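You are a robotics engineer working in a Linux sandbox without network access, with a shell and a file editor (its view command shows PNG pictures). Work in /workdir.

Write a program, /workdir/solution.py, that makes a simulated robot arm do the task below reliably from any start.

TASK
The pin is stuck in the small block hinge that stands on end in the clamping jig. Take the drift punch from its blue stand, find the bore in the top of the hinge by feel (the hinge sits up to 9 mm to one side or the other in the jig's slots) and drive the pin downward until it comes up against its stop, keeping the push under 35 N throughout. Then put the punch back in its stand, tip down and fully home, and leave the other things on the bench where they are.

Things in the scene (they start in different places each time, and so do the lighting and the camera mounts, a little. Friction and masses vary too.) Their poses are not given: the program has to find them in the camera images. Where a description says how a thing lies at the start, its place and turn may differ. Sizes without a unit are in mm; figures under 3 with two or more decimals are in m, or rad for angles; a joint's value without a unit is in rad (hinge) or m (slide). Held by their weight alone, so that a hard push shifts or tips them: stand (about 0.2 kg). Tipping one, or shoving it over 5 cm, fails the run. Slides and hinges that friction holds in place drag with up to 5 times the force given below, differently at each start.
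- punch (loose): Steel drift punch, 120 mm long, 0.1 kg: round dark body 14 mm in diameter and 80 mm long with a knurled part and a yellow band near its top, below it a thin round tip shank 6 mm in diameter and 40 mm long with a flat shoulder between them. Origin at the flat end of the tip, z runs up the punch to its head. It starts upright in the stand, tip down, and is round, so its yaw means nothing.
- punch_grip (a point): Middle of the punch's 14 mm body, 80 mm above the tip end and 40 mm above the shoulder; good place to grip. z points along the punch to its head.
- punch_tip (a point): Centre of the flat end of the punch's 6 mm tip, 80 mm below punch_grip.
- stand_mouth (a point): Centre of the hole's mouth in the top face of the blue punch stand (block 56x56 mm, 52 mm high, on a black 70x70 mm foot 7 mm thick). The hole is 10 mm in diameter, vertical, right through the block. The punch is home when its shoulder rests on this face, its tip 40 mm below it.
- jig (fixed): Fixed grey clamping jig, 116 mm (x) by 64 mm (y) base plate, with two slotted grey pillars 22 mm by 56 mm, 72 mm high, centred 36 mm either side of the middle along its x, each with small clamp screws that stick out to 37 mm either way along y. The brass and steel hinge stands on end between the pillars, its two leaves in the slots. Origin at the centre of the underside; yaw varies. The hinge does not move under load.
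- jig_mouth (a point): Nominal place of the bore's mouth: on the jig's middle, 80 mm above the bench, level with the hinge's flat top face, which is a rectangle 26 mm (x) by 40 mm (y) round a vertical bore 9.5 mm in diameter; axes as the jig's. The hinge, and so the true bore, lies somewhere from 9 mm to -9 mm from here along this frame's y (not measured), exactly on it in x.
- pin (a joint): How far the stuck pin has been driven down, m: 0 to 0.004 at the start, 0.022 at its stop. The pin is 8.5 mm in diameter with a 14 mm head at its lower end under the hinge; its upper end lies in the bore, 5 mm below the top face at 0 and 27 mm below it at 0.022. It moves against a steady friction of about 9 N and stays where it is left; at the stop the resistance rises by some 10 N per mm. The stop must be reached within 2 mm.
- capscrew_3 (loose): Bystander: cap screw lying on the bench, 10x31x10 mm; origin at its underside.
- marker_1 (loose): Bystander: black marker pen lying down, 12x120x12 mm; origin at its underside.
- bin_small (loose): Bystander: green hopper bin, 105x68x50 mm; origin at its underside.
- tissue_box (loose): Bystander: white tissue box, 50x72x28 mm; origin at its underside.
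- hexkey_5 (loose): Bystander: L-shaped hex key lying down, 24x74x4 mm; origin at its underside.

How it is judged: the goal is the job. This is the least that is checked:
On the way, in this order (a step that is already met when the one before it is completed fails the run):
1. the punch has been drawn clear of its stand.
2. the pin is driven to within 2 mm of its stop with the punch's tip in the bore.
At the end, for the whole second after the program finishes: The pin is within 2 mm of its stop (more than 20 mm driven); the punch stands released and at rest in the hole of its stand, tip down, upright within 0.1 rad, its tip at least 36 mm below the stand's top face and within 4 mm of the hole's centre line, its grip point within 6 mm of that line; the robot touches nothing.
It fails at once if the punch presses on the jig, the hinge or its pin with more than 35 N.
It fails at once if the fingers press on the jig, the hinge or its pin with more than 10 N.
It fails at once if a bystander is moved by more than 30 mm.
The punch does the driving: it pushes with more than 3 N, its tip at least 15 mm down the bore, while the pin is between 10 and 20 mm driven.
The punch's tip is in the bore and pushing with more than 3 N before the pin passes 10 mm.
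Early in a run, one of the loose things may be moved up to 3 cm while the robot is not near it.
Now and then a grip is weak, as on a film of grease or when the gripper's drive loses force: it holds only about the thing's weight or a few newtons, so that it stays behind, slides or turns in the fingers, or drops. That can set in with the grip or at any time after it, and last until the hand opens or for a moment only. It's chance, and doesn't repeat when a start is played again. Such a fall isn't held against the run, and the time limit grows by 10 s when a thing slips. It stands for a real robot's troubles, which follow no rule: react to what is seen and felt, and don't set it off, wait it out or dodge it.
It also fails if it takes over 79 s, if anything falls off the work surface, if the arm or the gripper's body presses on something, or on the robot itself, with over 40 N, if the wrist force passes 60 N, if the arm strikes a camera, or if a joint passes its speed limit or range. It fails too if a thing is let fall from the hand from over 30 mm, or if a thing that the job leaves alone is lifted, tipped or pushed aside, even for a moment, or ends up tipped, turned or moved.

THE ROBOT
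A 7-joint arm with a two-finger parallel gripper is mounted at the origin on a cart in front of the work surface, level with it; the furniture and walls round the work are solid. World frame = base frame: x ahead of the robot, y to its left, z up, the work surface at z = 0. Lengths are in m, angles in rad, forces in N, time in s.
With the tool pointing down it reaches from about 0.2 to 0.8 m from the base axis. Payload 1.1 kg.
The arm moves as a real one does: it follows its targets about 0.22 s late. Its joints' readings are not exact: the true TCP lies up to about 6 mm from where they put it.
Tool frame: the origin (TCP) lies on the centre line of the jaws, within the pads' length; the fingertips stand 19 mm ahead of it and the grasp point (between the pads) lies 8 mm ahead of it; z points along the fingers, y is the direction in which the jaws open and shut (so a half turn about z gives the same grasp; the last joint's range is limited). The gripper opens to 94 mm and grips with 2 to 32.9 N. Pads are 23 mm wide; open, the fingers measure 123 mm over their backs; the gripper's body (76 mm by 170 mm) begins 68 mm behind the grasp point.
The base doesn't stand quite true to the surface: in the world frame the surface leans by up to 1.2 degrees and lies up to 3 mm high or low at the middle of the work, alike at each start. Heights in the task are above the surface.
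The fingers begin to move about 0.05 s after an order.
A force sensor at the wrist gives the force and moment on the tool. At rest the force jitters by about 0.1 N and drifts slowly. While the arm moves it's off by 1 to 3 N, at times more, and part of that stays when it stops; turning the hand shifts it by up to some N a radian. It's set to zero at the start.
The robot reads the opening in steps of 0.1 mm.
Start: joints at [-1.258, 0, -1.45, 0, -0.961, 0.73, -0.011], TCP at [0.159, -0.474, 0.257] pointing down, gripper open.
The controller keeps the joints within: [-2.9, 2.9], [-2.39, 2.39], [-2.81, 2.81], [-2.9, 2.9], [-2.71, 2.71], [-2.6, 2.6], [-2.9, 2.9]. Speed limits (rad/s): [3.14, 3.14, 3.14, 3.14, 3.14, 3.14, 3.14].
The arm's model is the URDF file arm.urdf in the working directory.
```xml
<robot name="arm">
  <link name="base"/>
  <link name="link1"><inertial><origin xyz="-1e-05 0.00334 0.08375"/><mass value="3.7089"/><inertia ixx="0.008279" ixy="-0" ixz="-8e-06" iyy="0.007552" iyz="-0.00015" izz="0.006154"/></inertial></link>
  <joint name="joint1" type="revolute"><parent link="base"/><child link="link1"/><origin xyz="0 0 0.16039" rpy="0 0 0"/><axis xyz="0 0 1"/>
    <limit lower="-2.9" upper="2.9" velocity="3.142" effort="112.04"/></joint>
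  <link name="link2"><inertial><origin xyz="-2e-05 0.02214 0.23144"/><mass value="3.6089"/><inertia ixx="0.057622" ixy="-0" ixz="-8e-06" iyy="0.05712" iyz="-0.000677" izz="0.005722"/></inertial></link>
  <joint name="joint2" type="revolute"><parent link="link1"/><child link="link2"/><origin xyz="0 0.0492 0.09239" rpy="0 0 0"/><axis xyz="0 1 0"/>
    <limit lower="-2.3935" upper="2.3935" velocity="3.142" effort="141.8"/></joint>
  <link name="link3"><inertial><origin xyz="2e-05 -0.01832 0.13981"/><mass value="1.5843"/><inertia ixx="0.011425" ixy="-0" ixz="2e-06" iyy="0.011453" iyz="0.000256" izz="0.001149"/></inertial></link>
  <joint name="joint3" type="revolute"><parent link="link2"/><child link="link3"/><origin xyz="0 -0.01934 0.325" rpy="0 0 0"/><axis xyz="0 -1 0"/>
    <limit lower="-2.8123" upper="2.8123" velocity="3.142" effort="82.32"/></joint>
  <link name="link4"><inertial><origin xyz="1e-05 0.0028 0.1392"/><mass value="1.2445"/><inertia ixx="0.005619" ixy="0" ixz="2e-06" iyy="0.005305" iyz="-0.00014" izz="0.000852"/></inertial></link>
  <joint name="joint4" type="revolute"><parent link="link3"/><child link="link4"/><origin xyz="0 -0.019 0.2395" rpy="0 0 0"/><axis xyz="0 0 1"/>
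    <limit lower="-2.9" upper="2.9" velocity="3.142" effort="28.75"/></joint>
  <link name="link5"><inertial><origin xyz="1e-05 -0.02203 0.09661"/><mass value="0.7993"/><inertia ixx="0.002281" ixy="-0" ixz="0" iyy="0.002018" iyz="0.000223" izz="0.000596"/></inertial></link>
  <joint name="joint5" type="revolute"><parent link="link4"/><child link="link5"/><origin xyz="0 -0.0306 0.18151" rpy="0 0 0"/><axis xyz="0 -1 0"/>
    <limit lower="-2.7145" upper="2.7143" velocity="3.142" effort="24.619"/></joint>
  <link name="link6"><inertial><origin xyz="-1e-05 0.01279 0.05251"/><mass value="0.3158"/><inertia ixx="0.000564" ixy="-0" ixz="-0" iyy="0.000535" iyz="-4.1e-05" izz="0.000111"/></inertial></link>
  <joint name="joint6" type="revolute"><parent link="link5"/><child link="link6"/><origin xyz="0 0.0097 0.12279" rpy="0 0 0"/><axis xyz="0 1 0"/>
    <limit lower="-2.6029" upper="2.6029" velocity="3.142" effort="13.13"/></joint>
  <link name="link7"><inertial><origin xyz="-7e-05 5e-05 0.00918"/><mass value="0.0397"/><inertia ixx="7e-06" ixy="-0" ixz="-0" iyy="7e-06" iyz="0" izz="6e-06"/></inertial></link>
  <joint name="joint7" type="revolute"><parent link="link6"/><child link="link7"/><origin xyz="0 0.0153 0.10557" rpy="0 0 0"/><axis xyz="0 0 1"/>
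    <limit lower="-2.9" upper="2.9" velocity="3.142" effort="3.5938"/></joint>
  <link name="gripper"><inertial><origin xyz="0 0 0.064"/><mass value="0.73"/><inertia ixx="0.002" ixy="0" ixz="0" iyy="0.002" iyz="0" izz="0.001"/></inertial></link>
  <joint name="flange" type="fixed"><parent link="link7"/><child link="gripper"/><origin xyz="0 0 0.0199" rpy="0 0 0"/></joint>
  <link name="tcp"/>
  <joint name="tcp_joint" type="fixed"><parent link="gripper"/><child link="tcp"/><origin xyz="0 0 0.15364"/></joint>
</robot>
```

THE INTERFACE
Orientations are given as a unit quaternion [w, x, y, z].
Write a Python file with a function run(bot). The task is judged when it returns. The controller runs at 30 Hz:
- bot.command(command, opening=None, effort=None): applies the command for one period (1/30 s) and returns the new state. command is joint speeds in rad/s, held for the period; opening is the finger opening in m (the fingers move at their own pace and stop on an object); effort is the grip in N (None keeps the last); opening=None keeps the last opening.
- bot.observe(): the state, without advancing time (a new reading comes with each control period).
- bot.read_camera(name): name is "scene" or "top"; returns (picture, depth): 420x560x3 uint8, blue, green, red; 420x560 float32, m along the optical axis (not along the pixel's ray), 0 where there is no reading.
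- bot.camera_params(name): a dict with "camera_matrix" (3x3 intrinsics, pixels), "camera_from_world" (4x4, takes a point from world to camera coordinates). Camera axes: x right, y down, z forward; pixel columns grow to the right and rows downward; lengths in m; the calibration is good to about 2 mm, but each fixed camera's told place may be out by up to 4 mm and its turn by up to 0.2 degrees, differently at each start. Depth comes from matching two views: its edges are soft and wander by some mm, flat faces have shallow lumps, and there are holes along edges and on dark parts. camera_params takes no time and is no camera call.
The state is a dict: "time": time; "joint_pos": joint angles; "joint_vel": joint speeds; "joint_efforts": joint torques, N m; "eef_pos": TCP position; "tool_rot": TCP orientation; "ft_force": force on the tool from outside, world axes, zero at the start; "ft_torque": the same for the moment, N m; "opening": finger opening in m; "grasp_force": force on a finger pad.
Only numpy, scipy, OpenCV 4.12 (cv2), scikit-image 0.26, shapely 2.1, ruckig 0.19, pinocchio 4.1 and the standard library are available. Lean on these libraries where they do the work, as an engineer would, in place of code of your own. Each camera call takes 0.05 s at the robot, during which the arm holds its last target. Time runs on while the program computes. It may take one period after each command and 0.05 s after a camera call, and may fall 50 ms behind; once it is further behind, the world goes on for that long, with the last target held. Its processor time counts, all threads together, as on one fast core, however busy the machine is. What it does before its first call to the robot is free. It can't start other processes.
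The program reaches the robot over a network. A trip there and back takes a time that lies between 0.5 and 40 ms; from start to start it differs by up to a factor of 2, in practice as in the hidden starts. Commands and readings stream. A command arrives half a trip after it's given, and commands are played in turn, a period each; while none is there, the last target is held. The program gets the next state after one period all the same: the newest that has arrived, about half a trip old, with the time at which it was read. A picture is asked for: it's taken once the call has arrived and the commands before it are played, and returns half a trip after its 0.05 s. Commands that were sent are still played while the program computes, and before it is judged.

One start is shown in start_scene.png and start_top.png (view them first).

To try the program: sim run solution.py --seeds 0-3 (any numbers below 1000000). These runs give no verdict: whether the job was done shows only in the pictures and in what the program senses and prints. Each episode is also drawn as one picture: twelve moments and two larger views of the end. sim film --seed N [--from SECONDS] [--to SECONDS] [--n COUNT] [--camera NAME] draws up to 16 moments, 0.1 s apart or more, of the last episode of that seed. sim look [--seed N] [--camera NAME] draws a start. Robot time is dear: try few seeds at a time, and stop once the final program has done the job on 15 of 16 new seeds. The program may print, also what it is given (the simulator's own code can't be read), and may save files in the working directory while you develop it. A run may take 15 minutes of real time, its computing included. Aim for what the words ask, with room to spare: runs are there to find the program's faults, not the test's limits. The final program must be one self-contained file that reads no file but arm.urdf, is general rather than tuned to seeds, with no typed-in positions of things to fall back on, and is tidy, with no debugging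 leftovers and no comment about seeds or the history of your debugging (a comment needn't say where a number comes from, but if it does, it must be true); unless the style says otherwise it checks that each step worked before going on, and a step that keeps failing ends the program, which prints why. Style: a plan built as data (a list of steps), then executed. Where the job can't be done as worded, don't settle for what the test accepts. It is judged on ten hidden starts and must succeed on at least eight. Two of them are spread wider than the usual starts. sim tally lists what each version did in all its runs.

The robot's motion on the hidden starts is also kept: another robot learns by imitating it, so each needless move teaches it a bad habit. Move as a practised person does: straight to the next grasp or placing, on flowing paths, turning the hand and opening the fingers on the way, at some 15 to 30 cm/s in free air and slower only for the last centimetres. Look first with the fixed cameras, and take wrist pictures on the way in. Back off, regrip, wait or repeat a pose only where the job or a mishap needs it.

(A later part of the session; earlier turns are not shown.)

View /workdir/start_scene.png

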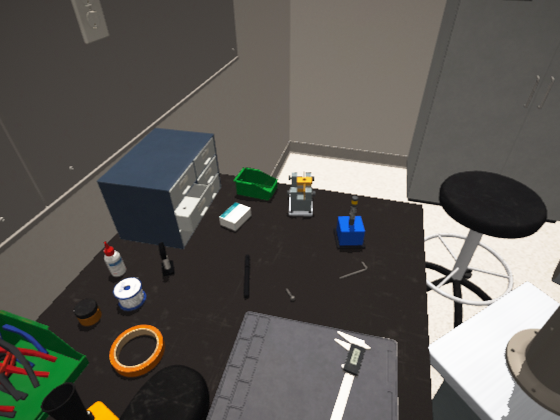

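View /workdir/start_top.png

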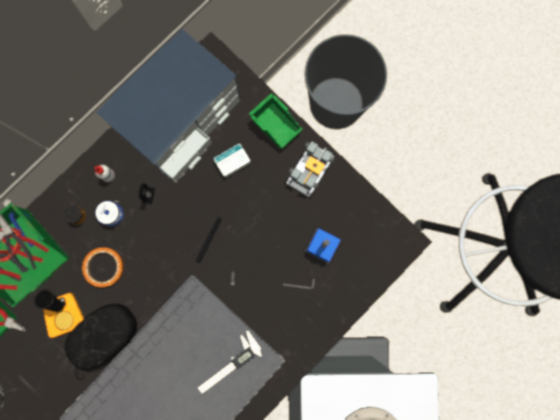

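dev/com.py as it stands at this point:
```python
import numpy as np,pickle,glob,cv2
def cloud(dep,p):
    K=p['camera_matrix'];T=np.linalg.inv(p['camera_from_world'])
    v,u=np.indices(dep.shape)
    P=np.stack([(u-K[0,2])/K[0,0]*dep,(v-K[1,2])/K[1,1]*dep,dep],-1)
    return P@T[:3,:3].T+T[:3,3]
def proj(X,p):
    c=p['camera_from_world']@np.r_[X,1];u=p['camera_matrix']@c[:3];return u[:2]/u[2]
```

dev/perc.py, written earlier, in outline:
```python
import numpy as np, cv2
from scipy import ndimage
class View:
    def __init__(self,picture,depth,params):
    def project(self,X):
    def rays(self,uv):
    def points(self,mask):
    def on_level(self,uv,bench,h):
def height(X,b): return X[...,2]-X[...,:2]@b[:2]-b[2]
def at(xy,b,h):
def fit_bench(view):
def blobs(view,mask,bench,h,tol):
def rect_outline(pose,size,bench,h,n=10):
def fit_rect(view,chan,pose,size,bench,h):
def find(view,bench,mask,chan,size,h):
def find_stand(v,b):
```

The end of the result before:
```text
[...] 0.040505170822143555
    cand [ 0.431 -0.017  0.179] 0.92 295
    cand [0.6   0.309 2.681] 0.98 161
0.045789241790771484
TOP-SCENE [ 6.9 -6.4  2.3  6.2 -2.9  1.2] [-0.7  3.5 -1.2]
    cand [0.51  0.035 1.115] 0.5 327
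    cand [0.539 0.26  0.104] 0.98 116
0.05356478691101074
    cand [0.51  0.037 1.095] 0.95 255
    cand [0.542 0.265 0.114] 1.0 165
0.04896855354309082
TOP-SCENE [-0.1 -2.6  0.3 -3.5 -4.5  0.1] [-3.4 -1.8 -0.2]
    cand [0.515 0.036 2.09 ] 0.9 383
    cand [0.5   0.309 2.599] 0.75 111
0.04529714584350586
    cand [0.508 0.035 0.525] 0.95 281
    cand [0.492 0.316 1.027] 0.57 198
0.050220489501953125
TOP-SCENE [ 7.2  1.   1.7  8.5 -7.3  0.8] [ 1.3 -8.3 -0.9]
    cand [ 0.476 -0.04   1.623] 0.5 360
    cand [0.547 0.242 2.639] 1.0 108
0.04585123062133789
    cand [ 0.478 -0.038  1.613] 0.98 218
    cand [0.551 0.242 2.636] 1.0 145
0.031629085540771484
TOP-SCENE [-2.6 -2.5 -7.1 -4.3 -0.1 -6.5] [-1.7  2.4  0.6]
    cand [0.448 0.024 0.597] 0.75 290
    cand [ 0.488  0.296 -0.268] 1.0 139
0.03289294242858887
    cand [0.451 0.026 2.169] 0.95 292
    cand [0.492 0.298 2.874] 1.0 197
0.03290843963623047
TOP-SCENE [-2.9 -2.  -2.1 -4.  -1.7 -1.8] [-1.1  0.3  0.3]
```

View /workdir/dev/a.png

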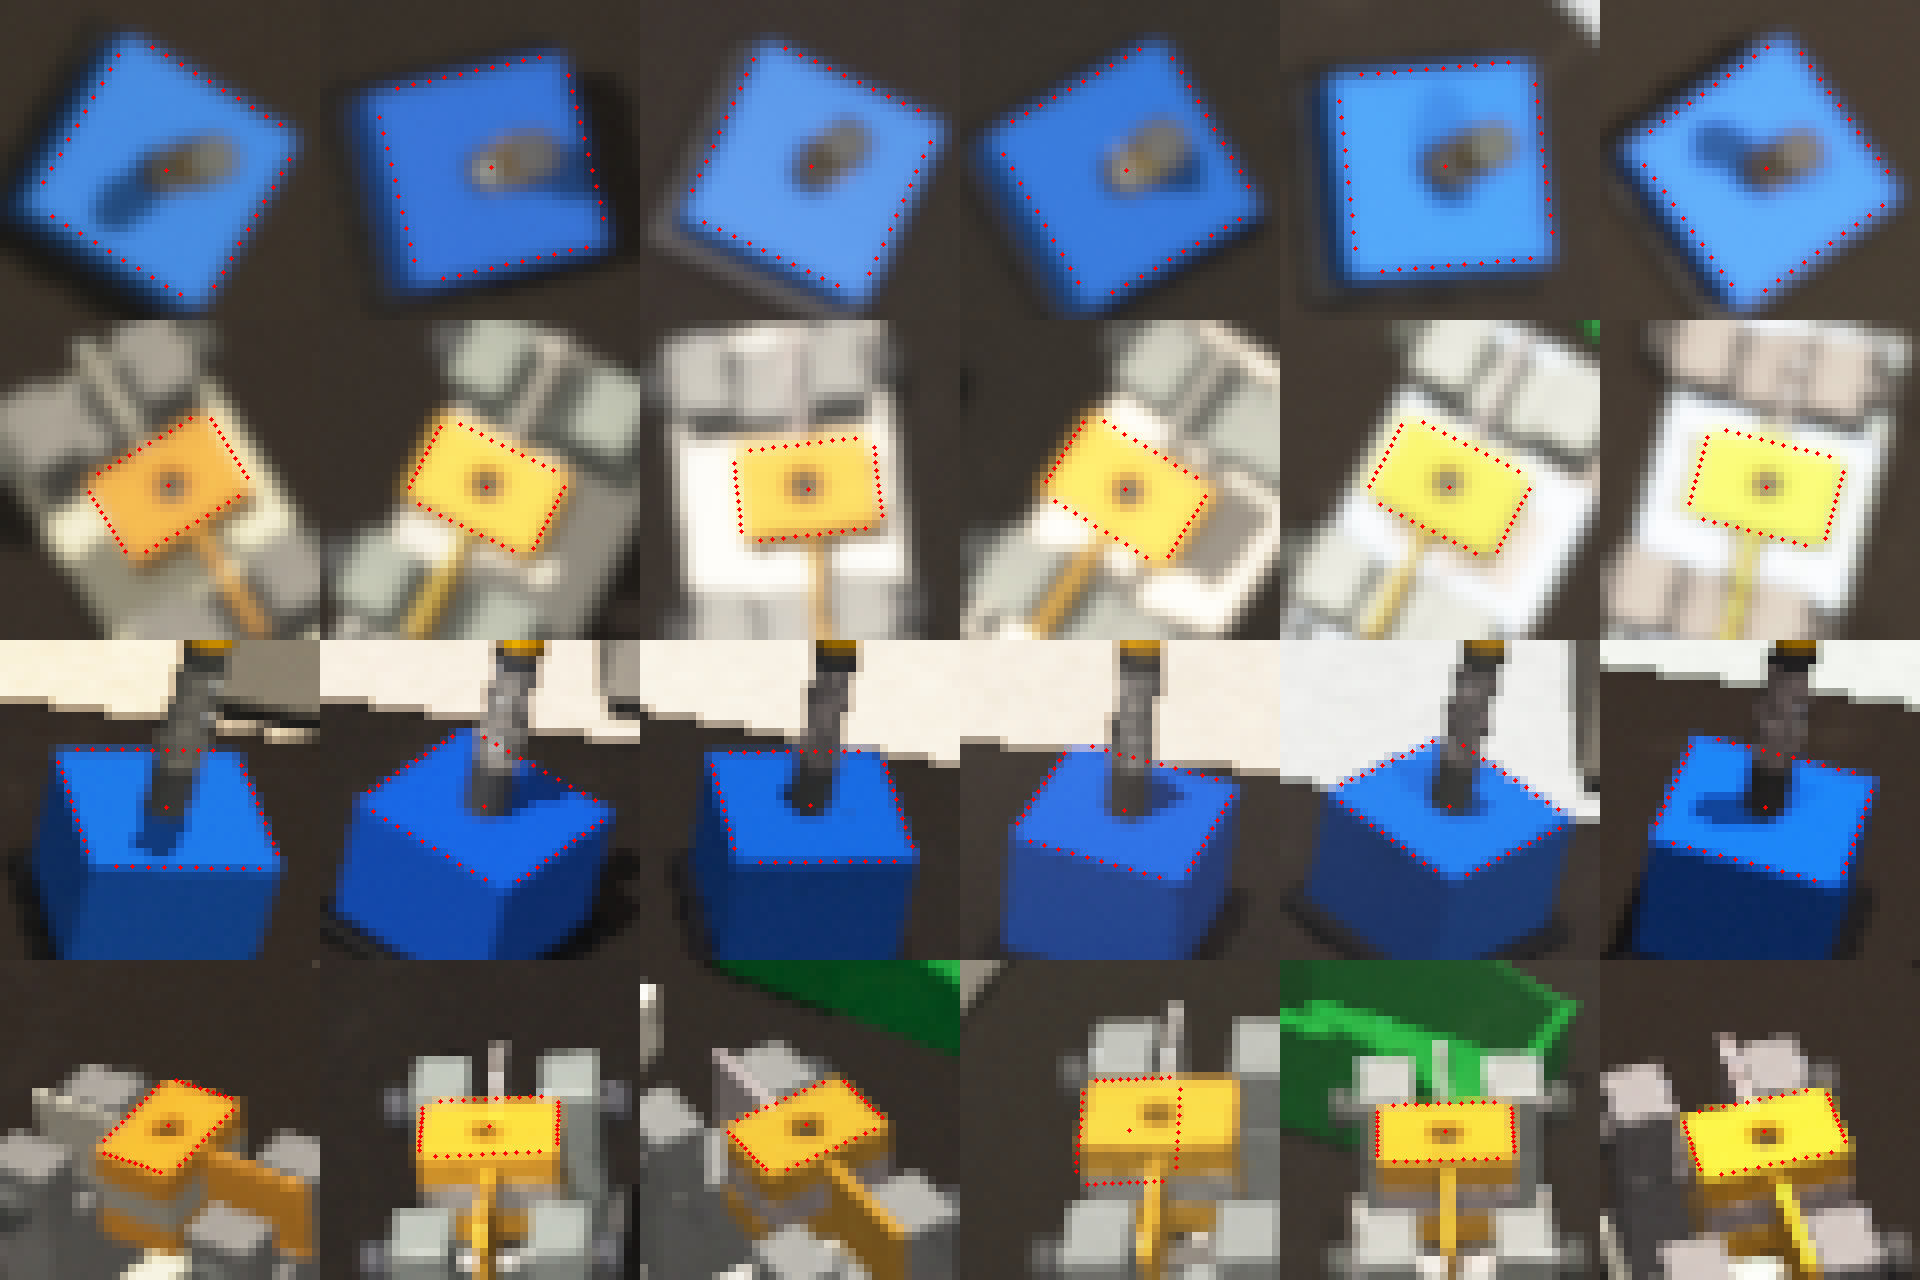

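```bash
cd /workdir; cat > dev/arm.py <<'E'
import pinocchio as pin, time, pickle
DT=1/30
class Arm:
    def __init__(s,bot):
        s.bot=bot;s.m=pin.buildModelFromUrdf('arm.urdf');s.d=s.m.createData();s.f=s.m.getFrameId('tcp')
        s.s=bot.observe();s.q=np.array(s.s['joint_pos']);s.q0=s.q.copy();s.p,s.R=s.fk(s.q);s.log=[];s.pics=[];s.tag=''
    def fk(s,q):
        pin.framesForwardKinematics(s.m,s.d,q);M=s.d.oMf[s.f];return M.translation.copy(),M.rotation.copy()
    def step(s,p=None,R=None,**k):
        if p is not None:s.p=np.array(p)
        if R is not None:s.R=R
        q=s.q.copy()
        for _ in range(2):
            a,B=s.fk(q);J=pin.computeFrameJacobian(s.m,s.d,q,s.f,pin.LOCAL_WORLD_ALIGNED)
            e=np.r_[s.p-a,pin.log3(s.R@B.T)];q+=J.T@np.linalg.solve(J@J.T+1e-6*np.eye(6),e)
        v=np.clip((q-s.q)/DT,-2.5,2.5);s.q=s.q+v*DT
        s.s=s.bot.command(v,**k);s.log.append(dict(s.s,p=s.p.copy(),q=s.q.copy(),tag=s.tag))
    def move(s,p,R=None,T=1.,**k):
        p0,R0=s.p.copy(),s.R.copy();w=pin.log3((R0 if R is None else R)@R0.T);n=int(T*30)
        for i in range(1,n+1):
            t=i/n;u=t**3*(10-15*t+6*t*t);s.step(p0+u*(p-p0),pin.exp3(w*u)@R0,**k)
    def wait(s,T,**k):
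        for i in range(int(T*30)):s.step(**k)
    def snap(s,tag):
        s.pics.append((tag,dict(s.s),{n:(*s.bot.read_camera(n),s.bot.camera_params(n)) for n in('scene','top')}))
        return [View(*s.pics[-1][2][n]) for n in('scene','top')]
E
cat dev/perc.py dev/arm.py > dev/ex1.py; cat >> dev/ex1.py <<'E'
def run(bot):
    a=Arm(bot)
    try: go(a)
    finally: pickle.dump((a.log,a.pics),open('/workdir/dev/ex_%d.pkl'%time.time_ns(),'wb'))
def go(a):
    sc,tp=a.snap('start');bs,bt=fit_bench(sc),fit_bench(tp)
    S=(at(find_stand(sc,bs)[0][:2],bs,.052)+at(find_stand(tp,bt)[0][:2],bt,.052))/2
    J=S+at(find_hinge(tp,bt)[0][:2],bt,.08)-at(find_stand(tp,bt)[0][:2],bt,.052)
    b=(bs+bt)/2;n=np.r_[-b[:2],1];n/=np.linalg.norm(n)
    los=(S+J)/2-sc.eye;x=los-n*(los@n);x/=np.linalg.norm(x)
    if x@a.R[:,0]<0:x=-x
    R=np.c_[x,np.cross(-n,x),-n];print(S,J,R,a.R)
    G=S+n*.048
    a.tag='go';a.move(G+n*.075,R,2.5,opening=.05);a.wait(.7);a.snap('hover')
    a.tag='down';a.move(G,T=1);a.wait(.7);a.snap('around')
    a.tag='close';a.wait(1.2,opening=0,effort=32.9);a.snap('closed');print(a.s)
    a.tag='lift';a.move(G+n*.1,T=1.2);a.wait(.7);a.snap('lifted')
    H=J+n*.088
    a.tag='carry';a.move(H+n*.07,T=1.8);a.move(H+n*.012,T=.8);a.wait(.7);a.snap('overjig');print(a.s)
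    f0=a.s['ft_force'].copy();a.tag='touch'
    for i in range(400):
        a.step(a.p-n*.005*DT)
        if a.s['ft_force'][2]-f0[2]>(12 if (H-a.p)@n<.003 else 22):break
    a.wait(.7);a.snap('touch');print((H-a.p)@n,a.s['ft_force']-f0)
    a.tag='slide';p=a.p.copy()
    a.move(p+x*.001,T=.5);a.wait(.4);a.move(p,T=.5);a.wait(.4)
    a.tag='up';a.move(H+n*.07,T=1.5);a.move(G+n*.1,T=1.8);a.move(G+n*.05,T=.7);a.wait(.5);a.snap('overstand')
    f0=a.s['ft_force'].copy();a.tag='home'
    for i in range(200):
        a.step(a.p-n*.012*DT)
        if a.s['ft_force'][2]-f0[2]>4:break
    a.wait(.5);a.tag='open';a.wait(.8,opening=.05);a.move(G+n*.08,T=1);a.wait(.5);a.snap('end')
E
sim run dev/ex1.py --seeds 0; ls pics dev
```

```text
seed 0: ran (37.79 s, 0.57 s of it while the program computed)
  peaks (forces smoothed over 0.04 s; joint_speed as a share of its limit): {'wrist_N': 26.99, 'joint_speed': 0.35}
  printed:
        cand [0.508 0.035 0.525] 0.95 281
        cand [0.515 0.036 0.519] 0.88 391
        cand [0.5   0.309 2.599] 0.75 110
        cand [0.515 0.036 0.519] 0.88 391
    [0.5113388  0.03520862 0.05447692] [0.49642208 0.30853183 0.08406435] [[-0.8199676   0.57238855 -0.00494871]
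     [ 0.57235167  0.81997684  0.00717985]
     [ 0.00816749  0.00305485 -0.99996198]] [[-3.18163442e-01  9.48035757e-01 -4.77181933e-04]
     [ 9.48034136e-01  3.18163782e-01  1.75644876e-03]
     [ 1.81699824e-03  1.06453022e-04 -9.99998344e-01]]
    {'time': 6.7833, 'joint_pos': array([ 0.05240093,  0.12517868, -1.65268781,  0.00842142, -0.83876806,
            0.52768319,  0.66031254]), 'joint_vel': array([ 2.01902135e-04, -2.32228859e-04,  9.06883052e-04, -7.68301012e-06,
            3.12722070e-04,  4.46843361e-04, -8.90929186e-05]), 'joint_efforts': array([ 8.55785507, -7.8325184 ,  9.05305631,  1.15278333,  2.27542282,
           -0.79405756,  0.08951897]), 'eef_pos': array([0.51222392, 0.03520797, 0.1032819 ]), 'tool_rot': array([-0.00271491,  0.30011473,  0.95389323,  0.00338762]), 'ft_force': array([-3.70705345, -0.0577871 ,  0.0166136 ]), 'ft_torque': array([ 0.0009497 ,  0.11907646, -0.00542857]), 'grasp_force': 32.896939516067505, 'opening': 0.013199999999999998}
    {'time': 12.2333, 'joint_pos': array([ 0.54010264,  0.25908572, -1.33541016,  0.00838734, -0.83248356,
            0.71313583,  1.14930895]), 'joint_vel': array([-1.87789608e-04,  7.65143595e-04, -8.26984684e-04, -1.99318675e-04,
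           -4.05650721e-05, -8.66966940e-04,  4.07969346e-05]), 'joint_efforts': array([  8.52389571, -11.82851918,  10.0977099 ,   1.44896947,
             2.67107612,  -0.78835512,   0.18723473]), 'eef_pos': array([0.49745847, 0.30801072, 0.18506351]), 'tool_rot': array([-0.00264453,  0.30000966,  0.95392667,  0.00333592]), 'ft_force': array([-3.29444453, -0.18505285, -0.82292907]), 'ft_torque': array([-0.01670902,  0.10350215, -0.01569121]), 'grasp_force': 32.89683759212494, 'opening': 0.013199999999999998}
    0.03466666666666981 [-3.92891957 -3.87905888 24.63910477]
seed 0 drawn, picture: /workdir/pics/film_7_0.png
1 run
dev:
a.png
arm.py
cap.py
cap_1799218622922095378.pkl
cap_1799218623389673912.pkl
cap_1799218623533575389.pkl
cap_1799218623924047498.pkl
cap_1799218632729393499.pkl
cap_1799218632791353166.pkl
com.py
ex1.py
ex_1799218896485853082.pkl
perc.py
v3.py
v4.py
view.py
view2.py

pics:
film_7_0.png
```

```bash
cd /workdir; python -c "import matplotlib; print(matplotlib.__version__)"; cat > dev/plot.py <<'E'
import numpy as np,cv2
def plot(t,panels,tags=None,W=1900,H=230,out='dev/p.png'):
    ims=[];cols=[(0,0,220),(0,150,0),(220,0,0),(0,150,200),(150,0,150),(100,100,100),(0,0,0)]
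    X=(60+(t-t[0])/(t[-1]-t[0])*(W-70)).astype(int)
    for name,Y in panels:
        Y=np.array(Y).reshape(len(t),-1);lo,hi=Y.min(),Y.max()+1e-9;im=np.full((H,W,3),255,'u1')
        for v in np.linspace(lo,hi,6):
            y=int(H-15-(v-lo)/(hi-lo)*(H-30));cv2.line(im,(60,y),(W,y),(225,)*3);cv2.putText(im,'%.1f'%v,(0,y+4),0,.4,(0,0,0))
        for s in range(int(t[0])+1,int(t[-1])+1):
            x=int(np.interp(s,t,X));cv2.line(im,(x,0),(x,H),(235,)*3);cv2.putText(im,str(s),(x,H-2),0,.35,(0,0,0))
        if tags:
            for i in range(len(t)):
                if i==0 or tags[i]!=tags[i-1]:cv2.line(im,(X[i],0),(X[i],H),(170,)*3);cv2.putText(im,tags[i],(X[i],24),0,.4,(0,0,0))
        for k in range(Y.shape[1]):cv2.polylines(im,[np.c_[X,H-15-(Y[:,k]-lo)/(hi-lo)*(H-30)].astype('i4')],False,cols[k],1,cv2.LINE_AA)
        cv2.putText(im,name,(70,10),0,.45,(0,0,0));ims.append(im)
    cv2.imwrite(out,np.vstack(ims))
E
cat > dev/v5.py <<'E'
from com import *
from plot import plot
log,pics=pickle.load(open(sorted(glob.glob('dev/ex_*.pkl'))[-1],'rb'))
g=lambda k:np.array([l[k] for l in log])
t=g('time')
plot(t,[('F',g('ft_force')),('Fclip',g('ft_force').clip(-6,6)),('T*10',g('ft_torque')*10),('err',((g('p')-g('eef_pos'))*1e3).clip(-5,5)),('z',np.c_[g('p')[:,2],g('eef_pos')[:,2]].clip(0,.2)*1e3),('open,grasp',np.c_[g('opening')*1e3,g('grasp_force')])],list(g('tag')))
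r=[]
for tag,s,d in pics[1:]:
    c=[]
    for n in('scene','top'):
        im,dep,p=d[n];u,v=proj(s['eef_pos'],p).astype(int);im=cv2.copyMakeBorder(im,60,60,60,60,0);c.append(cv2.resize(im[v:v+120,u+20:u+100],None,fx=3,fy=3,interpolation=cv2.INTER_NEAREST))
        if n=='scene':
            z=cv2.applyColorMap(np.clip((dep-(p['camera_from_world']@np.r_[s['eef_pos'],1])[2]+.1)/.2*255,0,255).astype('u1'),cv2.COLORMAP_TURBO);z[dep==0]=0;c.append(cv2.resize(z[v-60:v+60,u-40:u+40],None,fx=3,fy=3,interpolation=cv2.INTER_NEAREST))
    r.append(np.vstack(c))
cv2.imwrite('dev/a.png',np.hstack(r))
E
python dev/v5.py
```

View /workdir/pics/film_7_0.png

View /workdir/dev/a.png

View /workdir/dev/p.png

```text
Traceback (most recent call last):
  File "<string>", line 1, in <module>
    import matplotlib; print(matplotlib.__version__)
    ^^^^^^^^^^^^^^^^^
ModuleNotFoundError: No module named 'matplotlib'
```

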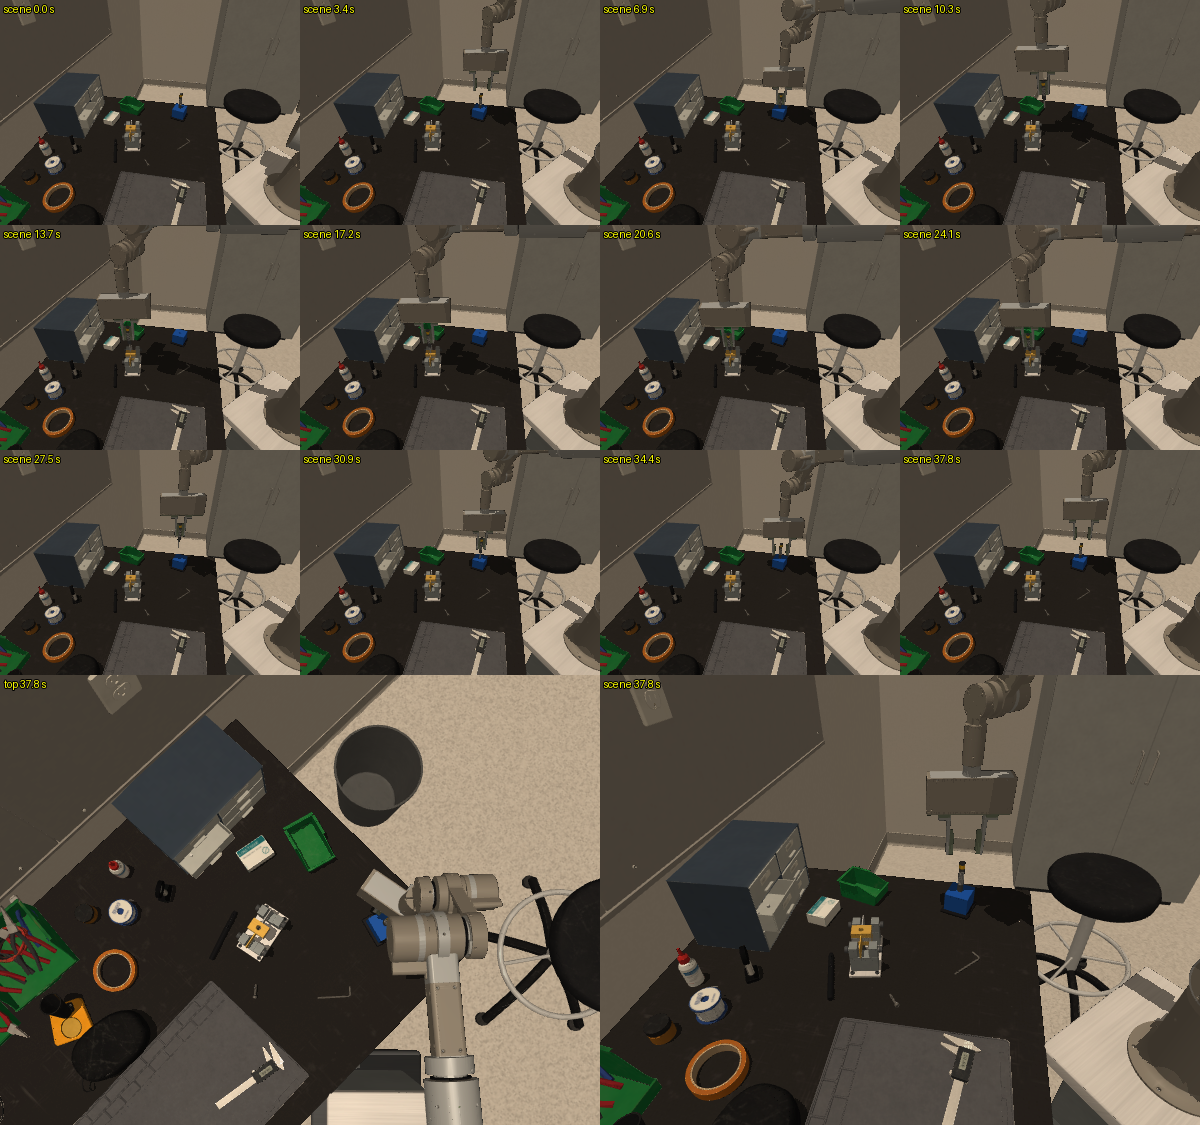

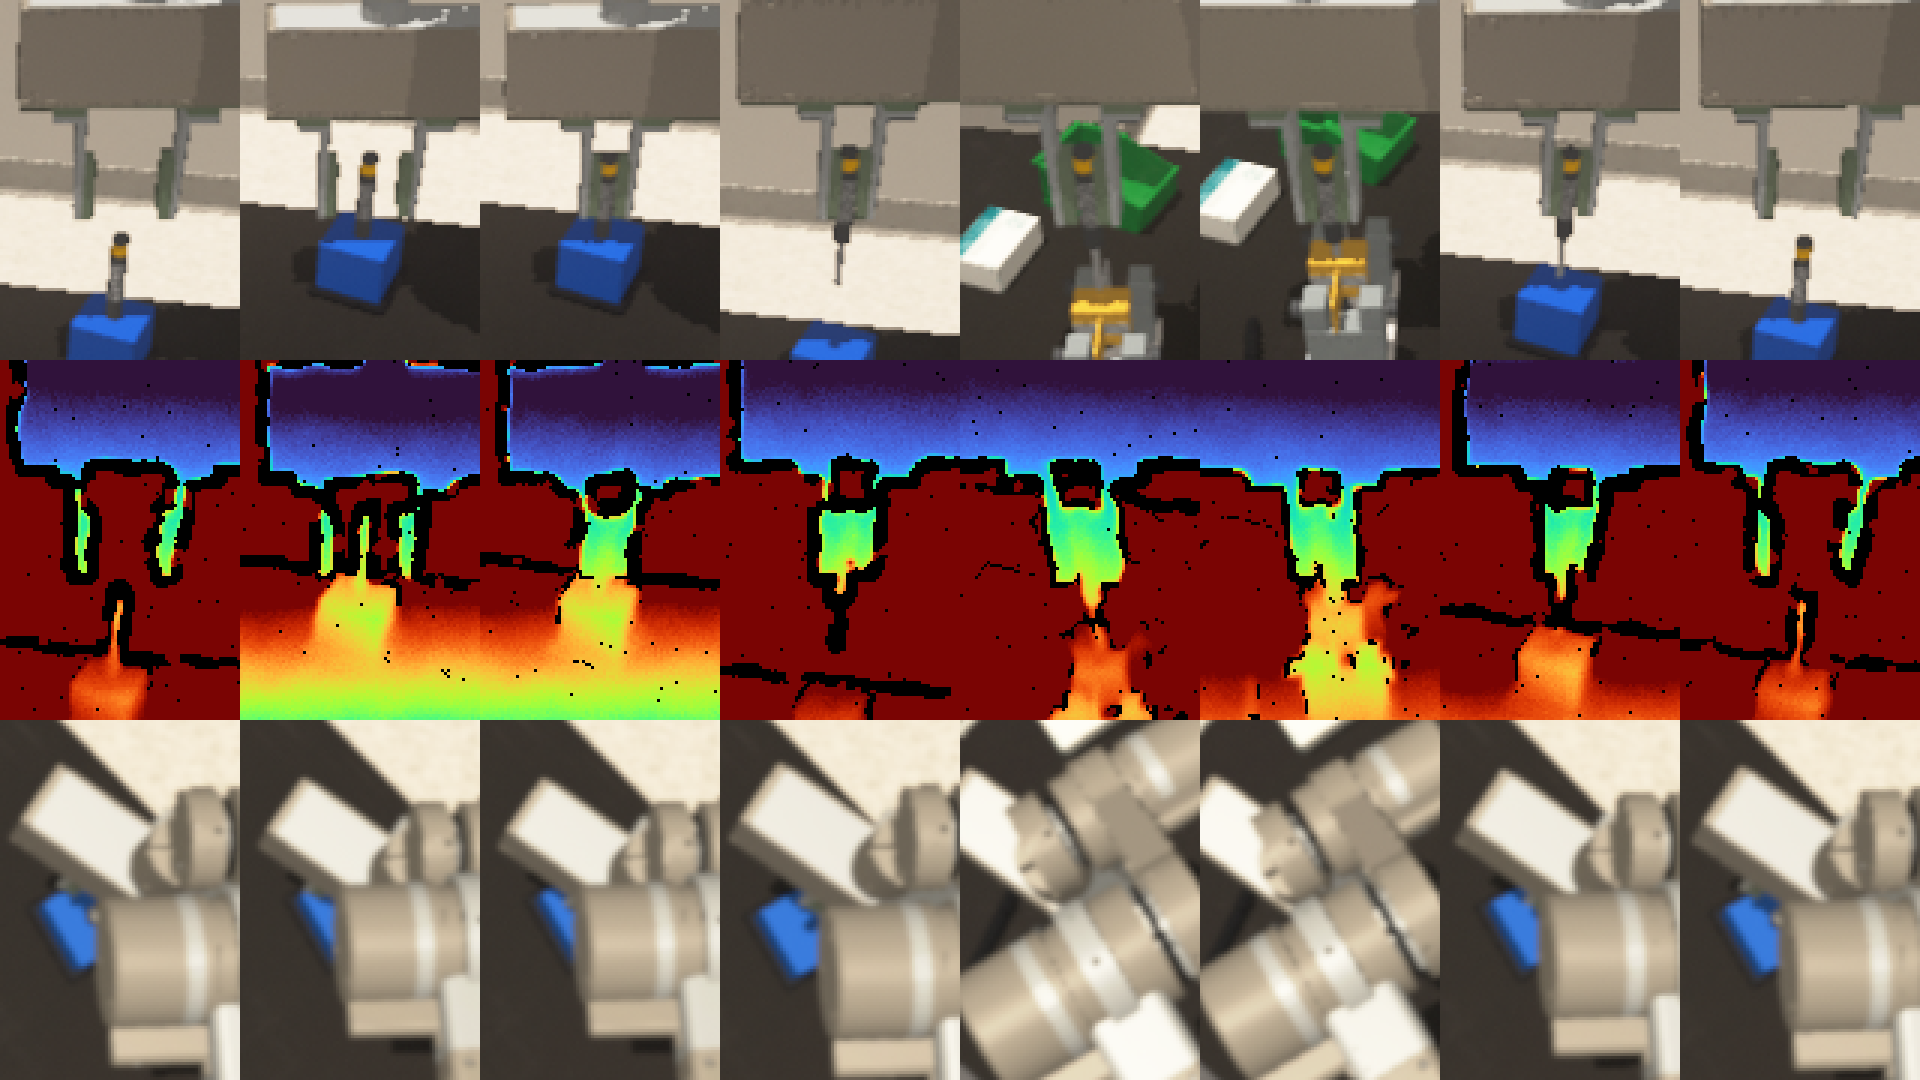

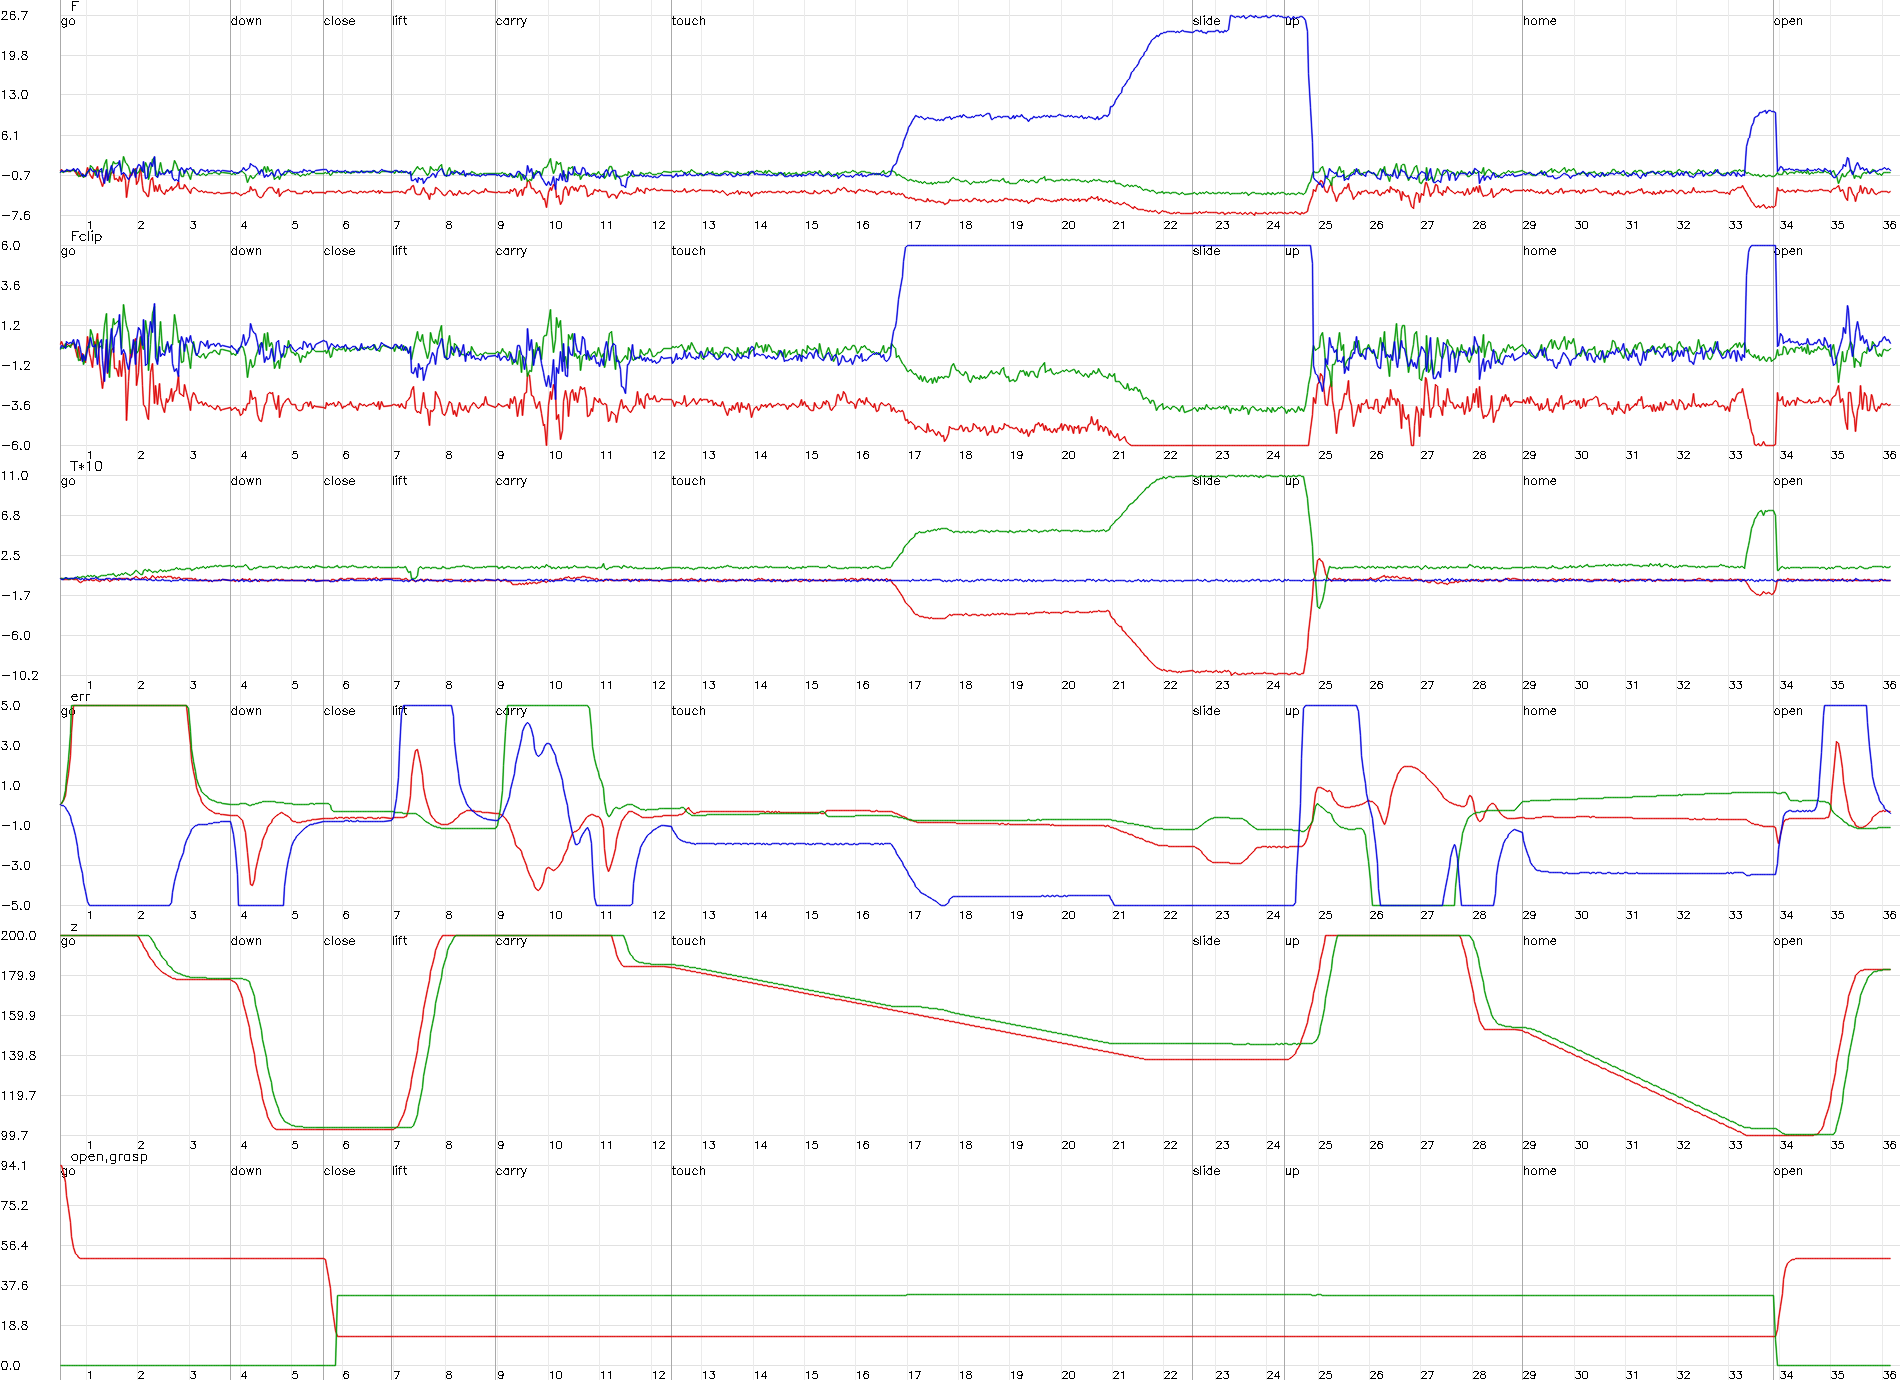

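```bash
cd /workdir; cat > dev/v6.py <<'E'
from com import *
from perc import *
from scipy.spatial.transform import Rotation as Ro
from scipy.optimize import least_squares
log,pics=pickle.load(open(sorted(glob.glob('dev/ex_*.pkl'))[0],'rb'))
g=lambda k:np.array([l[k] for l in log])
t=g('time');print(np.diff(t).round(3)[:20])
for i in range(205,245,2):print(round(t[i],3),(g('p')[i,2]*1e3).round(1),(g('eef_pos')[i,2]*1e3).round(1),g('ft_force')[i,2].round(1))
P=g('p')[:100,1];M=g('eef_pos')[:100,1]
def sim(x):
    u=np.interp(np.arange(100)-x[0]*30,np.arange(100),P);y=[P[0]];a=1-np.exp(-1/30/x[1])
    for k in u[1:]:y.append(y[-1]+a*(k-y[-1]))
    return np.array(y)-M
r=least_squares(sim,[.11,.1]);print(r.x,abs(r.fun).max())
i=np.nonzero(g('tag')=='close')[0][0];print(g('opening')[i:i+12]*1e3);i=np.nonzero(g('tag')=='open')[0][0];print(g('opening')[i:i+12]*1e3)
v0=View(*pics[0][2]['scene']);ims=[]
for tag,s,d in pics[1:]:
    v=View(*d['scene']);R=Ro.from_quat(s['tool_rot'],scalar_first=True).as_matrix();p=s['eef_pos']
    L=(v.points(np.ones(v.depth.shape,bool))-p)@R
    k=(abs(L[:,1])<.05)&(abs(L[:,0])<.06)
    print(tag,[np.median(L[k&(abs(L[:,2]+z)<.005),0]).round(4) for z in(.07,.08,.09,.1,.11,.12,.13,.14)])
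    y,z=np.meshgrid(np.arange(-.06,.06,.0005),np.arange(-.1,.1,.0005));uv=v.project(p+y[...,None]*R[:,1]+z[...,None]*R[:,2]).astype('f4')
    a=cv2.remap(v.picture,uv[...,0],uv[...,1],1);b=cv2.remap(cv2.absdiff(v.picture,v0.picture),uv[...,0],uv[...,1],1)
    a[::20,::20]=(0,0,255);a[200,:]=(255,0,0);ims.append(np.vstack([a,np.clip(b.astype(int)*4,0,255).astype('u1')]))
cv2.imwrite('dev/a.png',np.hstack(ims))
v=View(*pics[5][2]['scene']);u,w=v.project(pics[5][1]['eef_pos']+[0,0,.015]).astype(int)
for c in range(3):print(v.picture[w-6:w+6,u-6:u+6,c])
E
python dev/v6.py 2>/dev/null
```

View /workdir/dev/a.png

```text
[0.033 0.033 0.033 0.033 0.033 0.033 0.033 0.033 0.033 0.033 0.033 0.033
 0.033 0.033 0.033 0.033 0.033 0.033 0.033 0.033]
7.675 177.2 145.1 -1.1
7.742 185.4 155.6 -0.4
7.808 192.1 165.6 -1.2
7.875 197.1 174.7 0.0
7.942 200.3 182.8 0.3
8.008 202.0 189.4 -0.7
8.075 202.5 194.5 -0.8
8.142 202.5 198.0 -0.3
8.208 202.5 200.2 -0.1
8.275 202.5 201.4 -0.7
8.342 202.5 202.0 0.0
8.408 202.5 202.4 -0.5
8.475 202.5 202.6 -0.4
8.542 202.5 202.8 -0.7
8.608 202.5 203.0 -0.8
8.675 202.5 203.1 -0.9
8.742 202.5 203.1 -0.6
8.808 202.5 203.2 -0.7
9.0 202.5 203.3 -0.8
9.067 202.6 203.3 -0.9
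[0.11171661 0.13540881] 0.0025305212472579997
[49.95 49.8  46.65 41.7  35.85 29.55 22.95 16.2  13.2  13.2  13.2  13.2 ]
[13.2  13.5  16.5  21.45 27.3  33.75 40.35 45.15 47.55 48.75 49.35 49.65]
hover [np.float64(0.0186), np.float64(0.0238), np.float64(0.0242), np.float64(0.0248), np.float64(0.0246), np.float64(0.0245), np.float64(0.0239), np.float64(0.024)]
around [np.float64(0.0216), np.float64(0.0247), np.float64(0.0257), np.float64(0.0259), np.float64(0.0256), np.float64(0.0254), np.float64(0.0254), np.float64(0.0247)]
closed [np.float64(0.0203), np.float64(0.0253), np.float64(0.0261), np.float64(0.0254), np.float64(0.0249), np.float64(0.0249), np.float64(0.0247), np.float64(0.0242)]
lifted [np.float64(0.0215), np.float64(0.0244), np.float64(0.0248), np.float64(0.0244), np.float64(0.0243), np.float64(0.0244), np.float64(0.0238), np.float64(0.0237)]
overjig [np.float64(0.0197), np.float64(0.0226), np.float64(0.0239), np.float64(0.0243), np.float64(0.0245), np.float64(0.0247), np.float64(0.0245), np.float64(0.0241)]
touch [np.float64(0.0213), np.float64(0.0244), np.float64(0.0246), np.float64(0.0242), np.float64(0.0241), np.float64(0.0236), np.float64(0.0238), np.float64(0.0236)]
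overstand [np.float64(0.0199), np.float64(0.024), np.float64(0.0247), np.float64(0.0247), np.float64(0.0242), np.float64(0.0239), np.float64(0.0243), np.float64(0.0247)]
end [np.float64(0.0196), np.float64(0.0239), np.float64(0.0248), np.float64(0.0247), np.float64(0.0246), np.float64(0.0245), np.float64(0.0241), np.float64(0.0241)]
[[83 67 67 66 61 55 54 56 57 57 55 56]
 [83 72 71 69 63 57 56 56 55 56 55 60]
 [77 71 71 70 62 57 56 56 57 57 56 58]
 [74 71 70 68 61 53 56 57 56 56 56 55]
 [72 72 72 71 57 49 56 57 55 56 50 50]
 [72 72 72 72 54 35 40 42 46 40 44 61]
 [73 73 73 71 56 33 23 24 27 23 49 72]
 [73 73 73 71 58 33 16 21 18 18 47 69]
 [74 74 72 72 65 43 18 19 19 18 36 61]
 [73 74 73 73 68 54 37 30 31 35 47 66]
 [73 73 73 74 70 59 52 50 50 51 59 68]
 [75 73 73 73 72 62 54 56 55 56 59 68]]
[[ 95  87  87  87  80  65  60  59  59  59  64  79]
 [ 96  89  88  84  72  59  57  58  58  59  58  71]
 [ 91  88  88  86  72  59  59  59  59  59  58  66]
 [ 90  89  88  86  72  57  59  60  58  59  58  71]
 [ 89  89  88  88  83  69  59  59  58  59  71  86]
 [ 89  89  89  87  95  98  93  88  81  94 100  92]
 [ 91  91  91  89  97 111 118 116 114 119 110  93]
 [ 92  91  91  88  96 112 121 124 123 123 112  94]
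 [ 92  92  91  90  87 105 121 123 125 124 113  97]
 [ 92  92  91  90  83  82  94 106 107 102  92  88]
 [ 91  92  91  92  87  71  65  72  72  68  72  83]
 [ 92  92  92  92  89  72  57  59  58  58  64  81]]
[[ 91  76  75  74  68  57  56  59  60  59  57  59]
 [ 93  83  82  80  70  61  59  60  59  60  59  67]
 [ 87  83  82  80  70  61  61  61  60  60  59  65]
 [ 85  83  82  80  70  59  61  61  61  60  59  74]
 [ 83  83  83  82  89  80  61  61  60  60  80  97]
 [ 83  83  83  82 111 128 124 113 101 126 128  97]
 [ 85  85  85  83 107 147 163 161 158 166 139  89]
 [ 85  85  86  83 103 147 170 172 173 173 143  93]
 [ 86  86  84  85  86 136 169 172 173 173 149 103]
 [ 85  85  85  85  79  95 124 144 145 135 114  88]
 [ 85  86  85  86  82  71  72  86  87  79  76  79]
 [ 87  86  86  86  83  69  58  60  60  61  65  77]]
```

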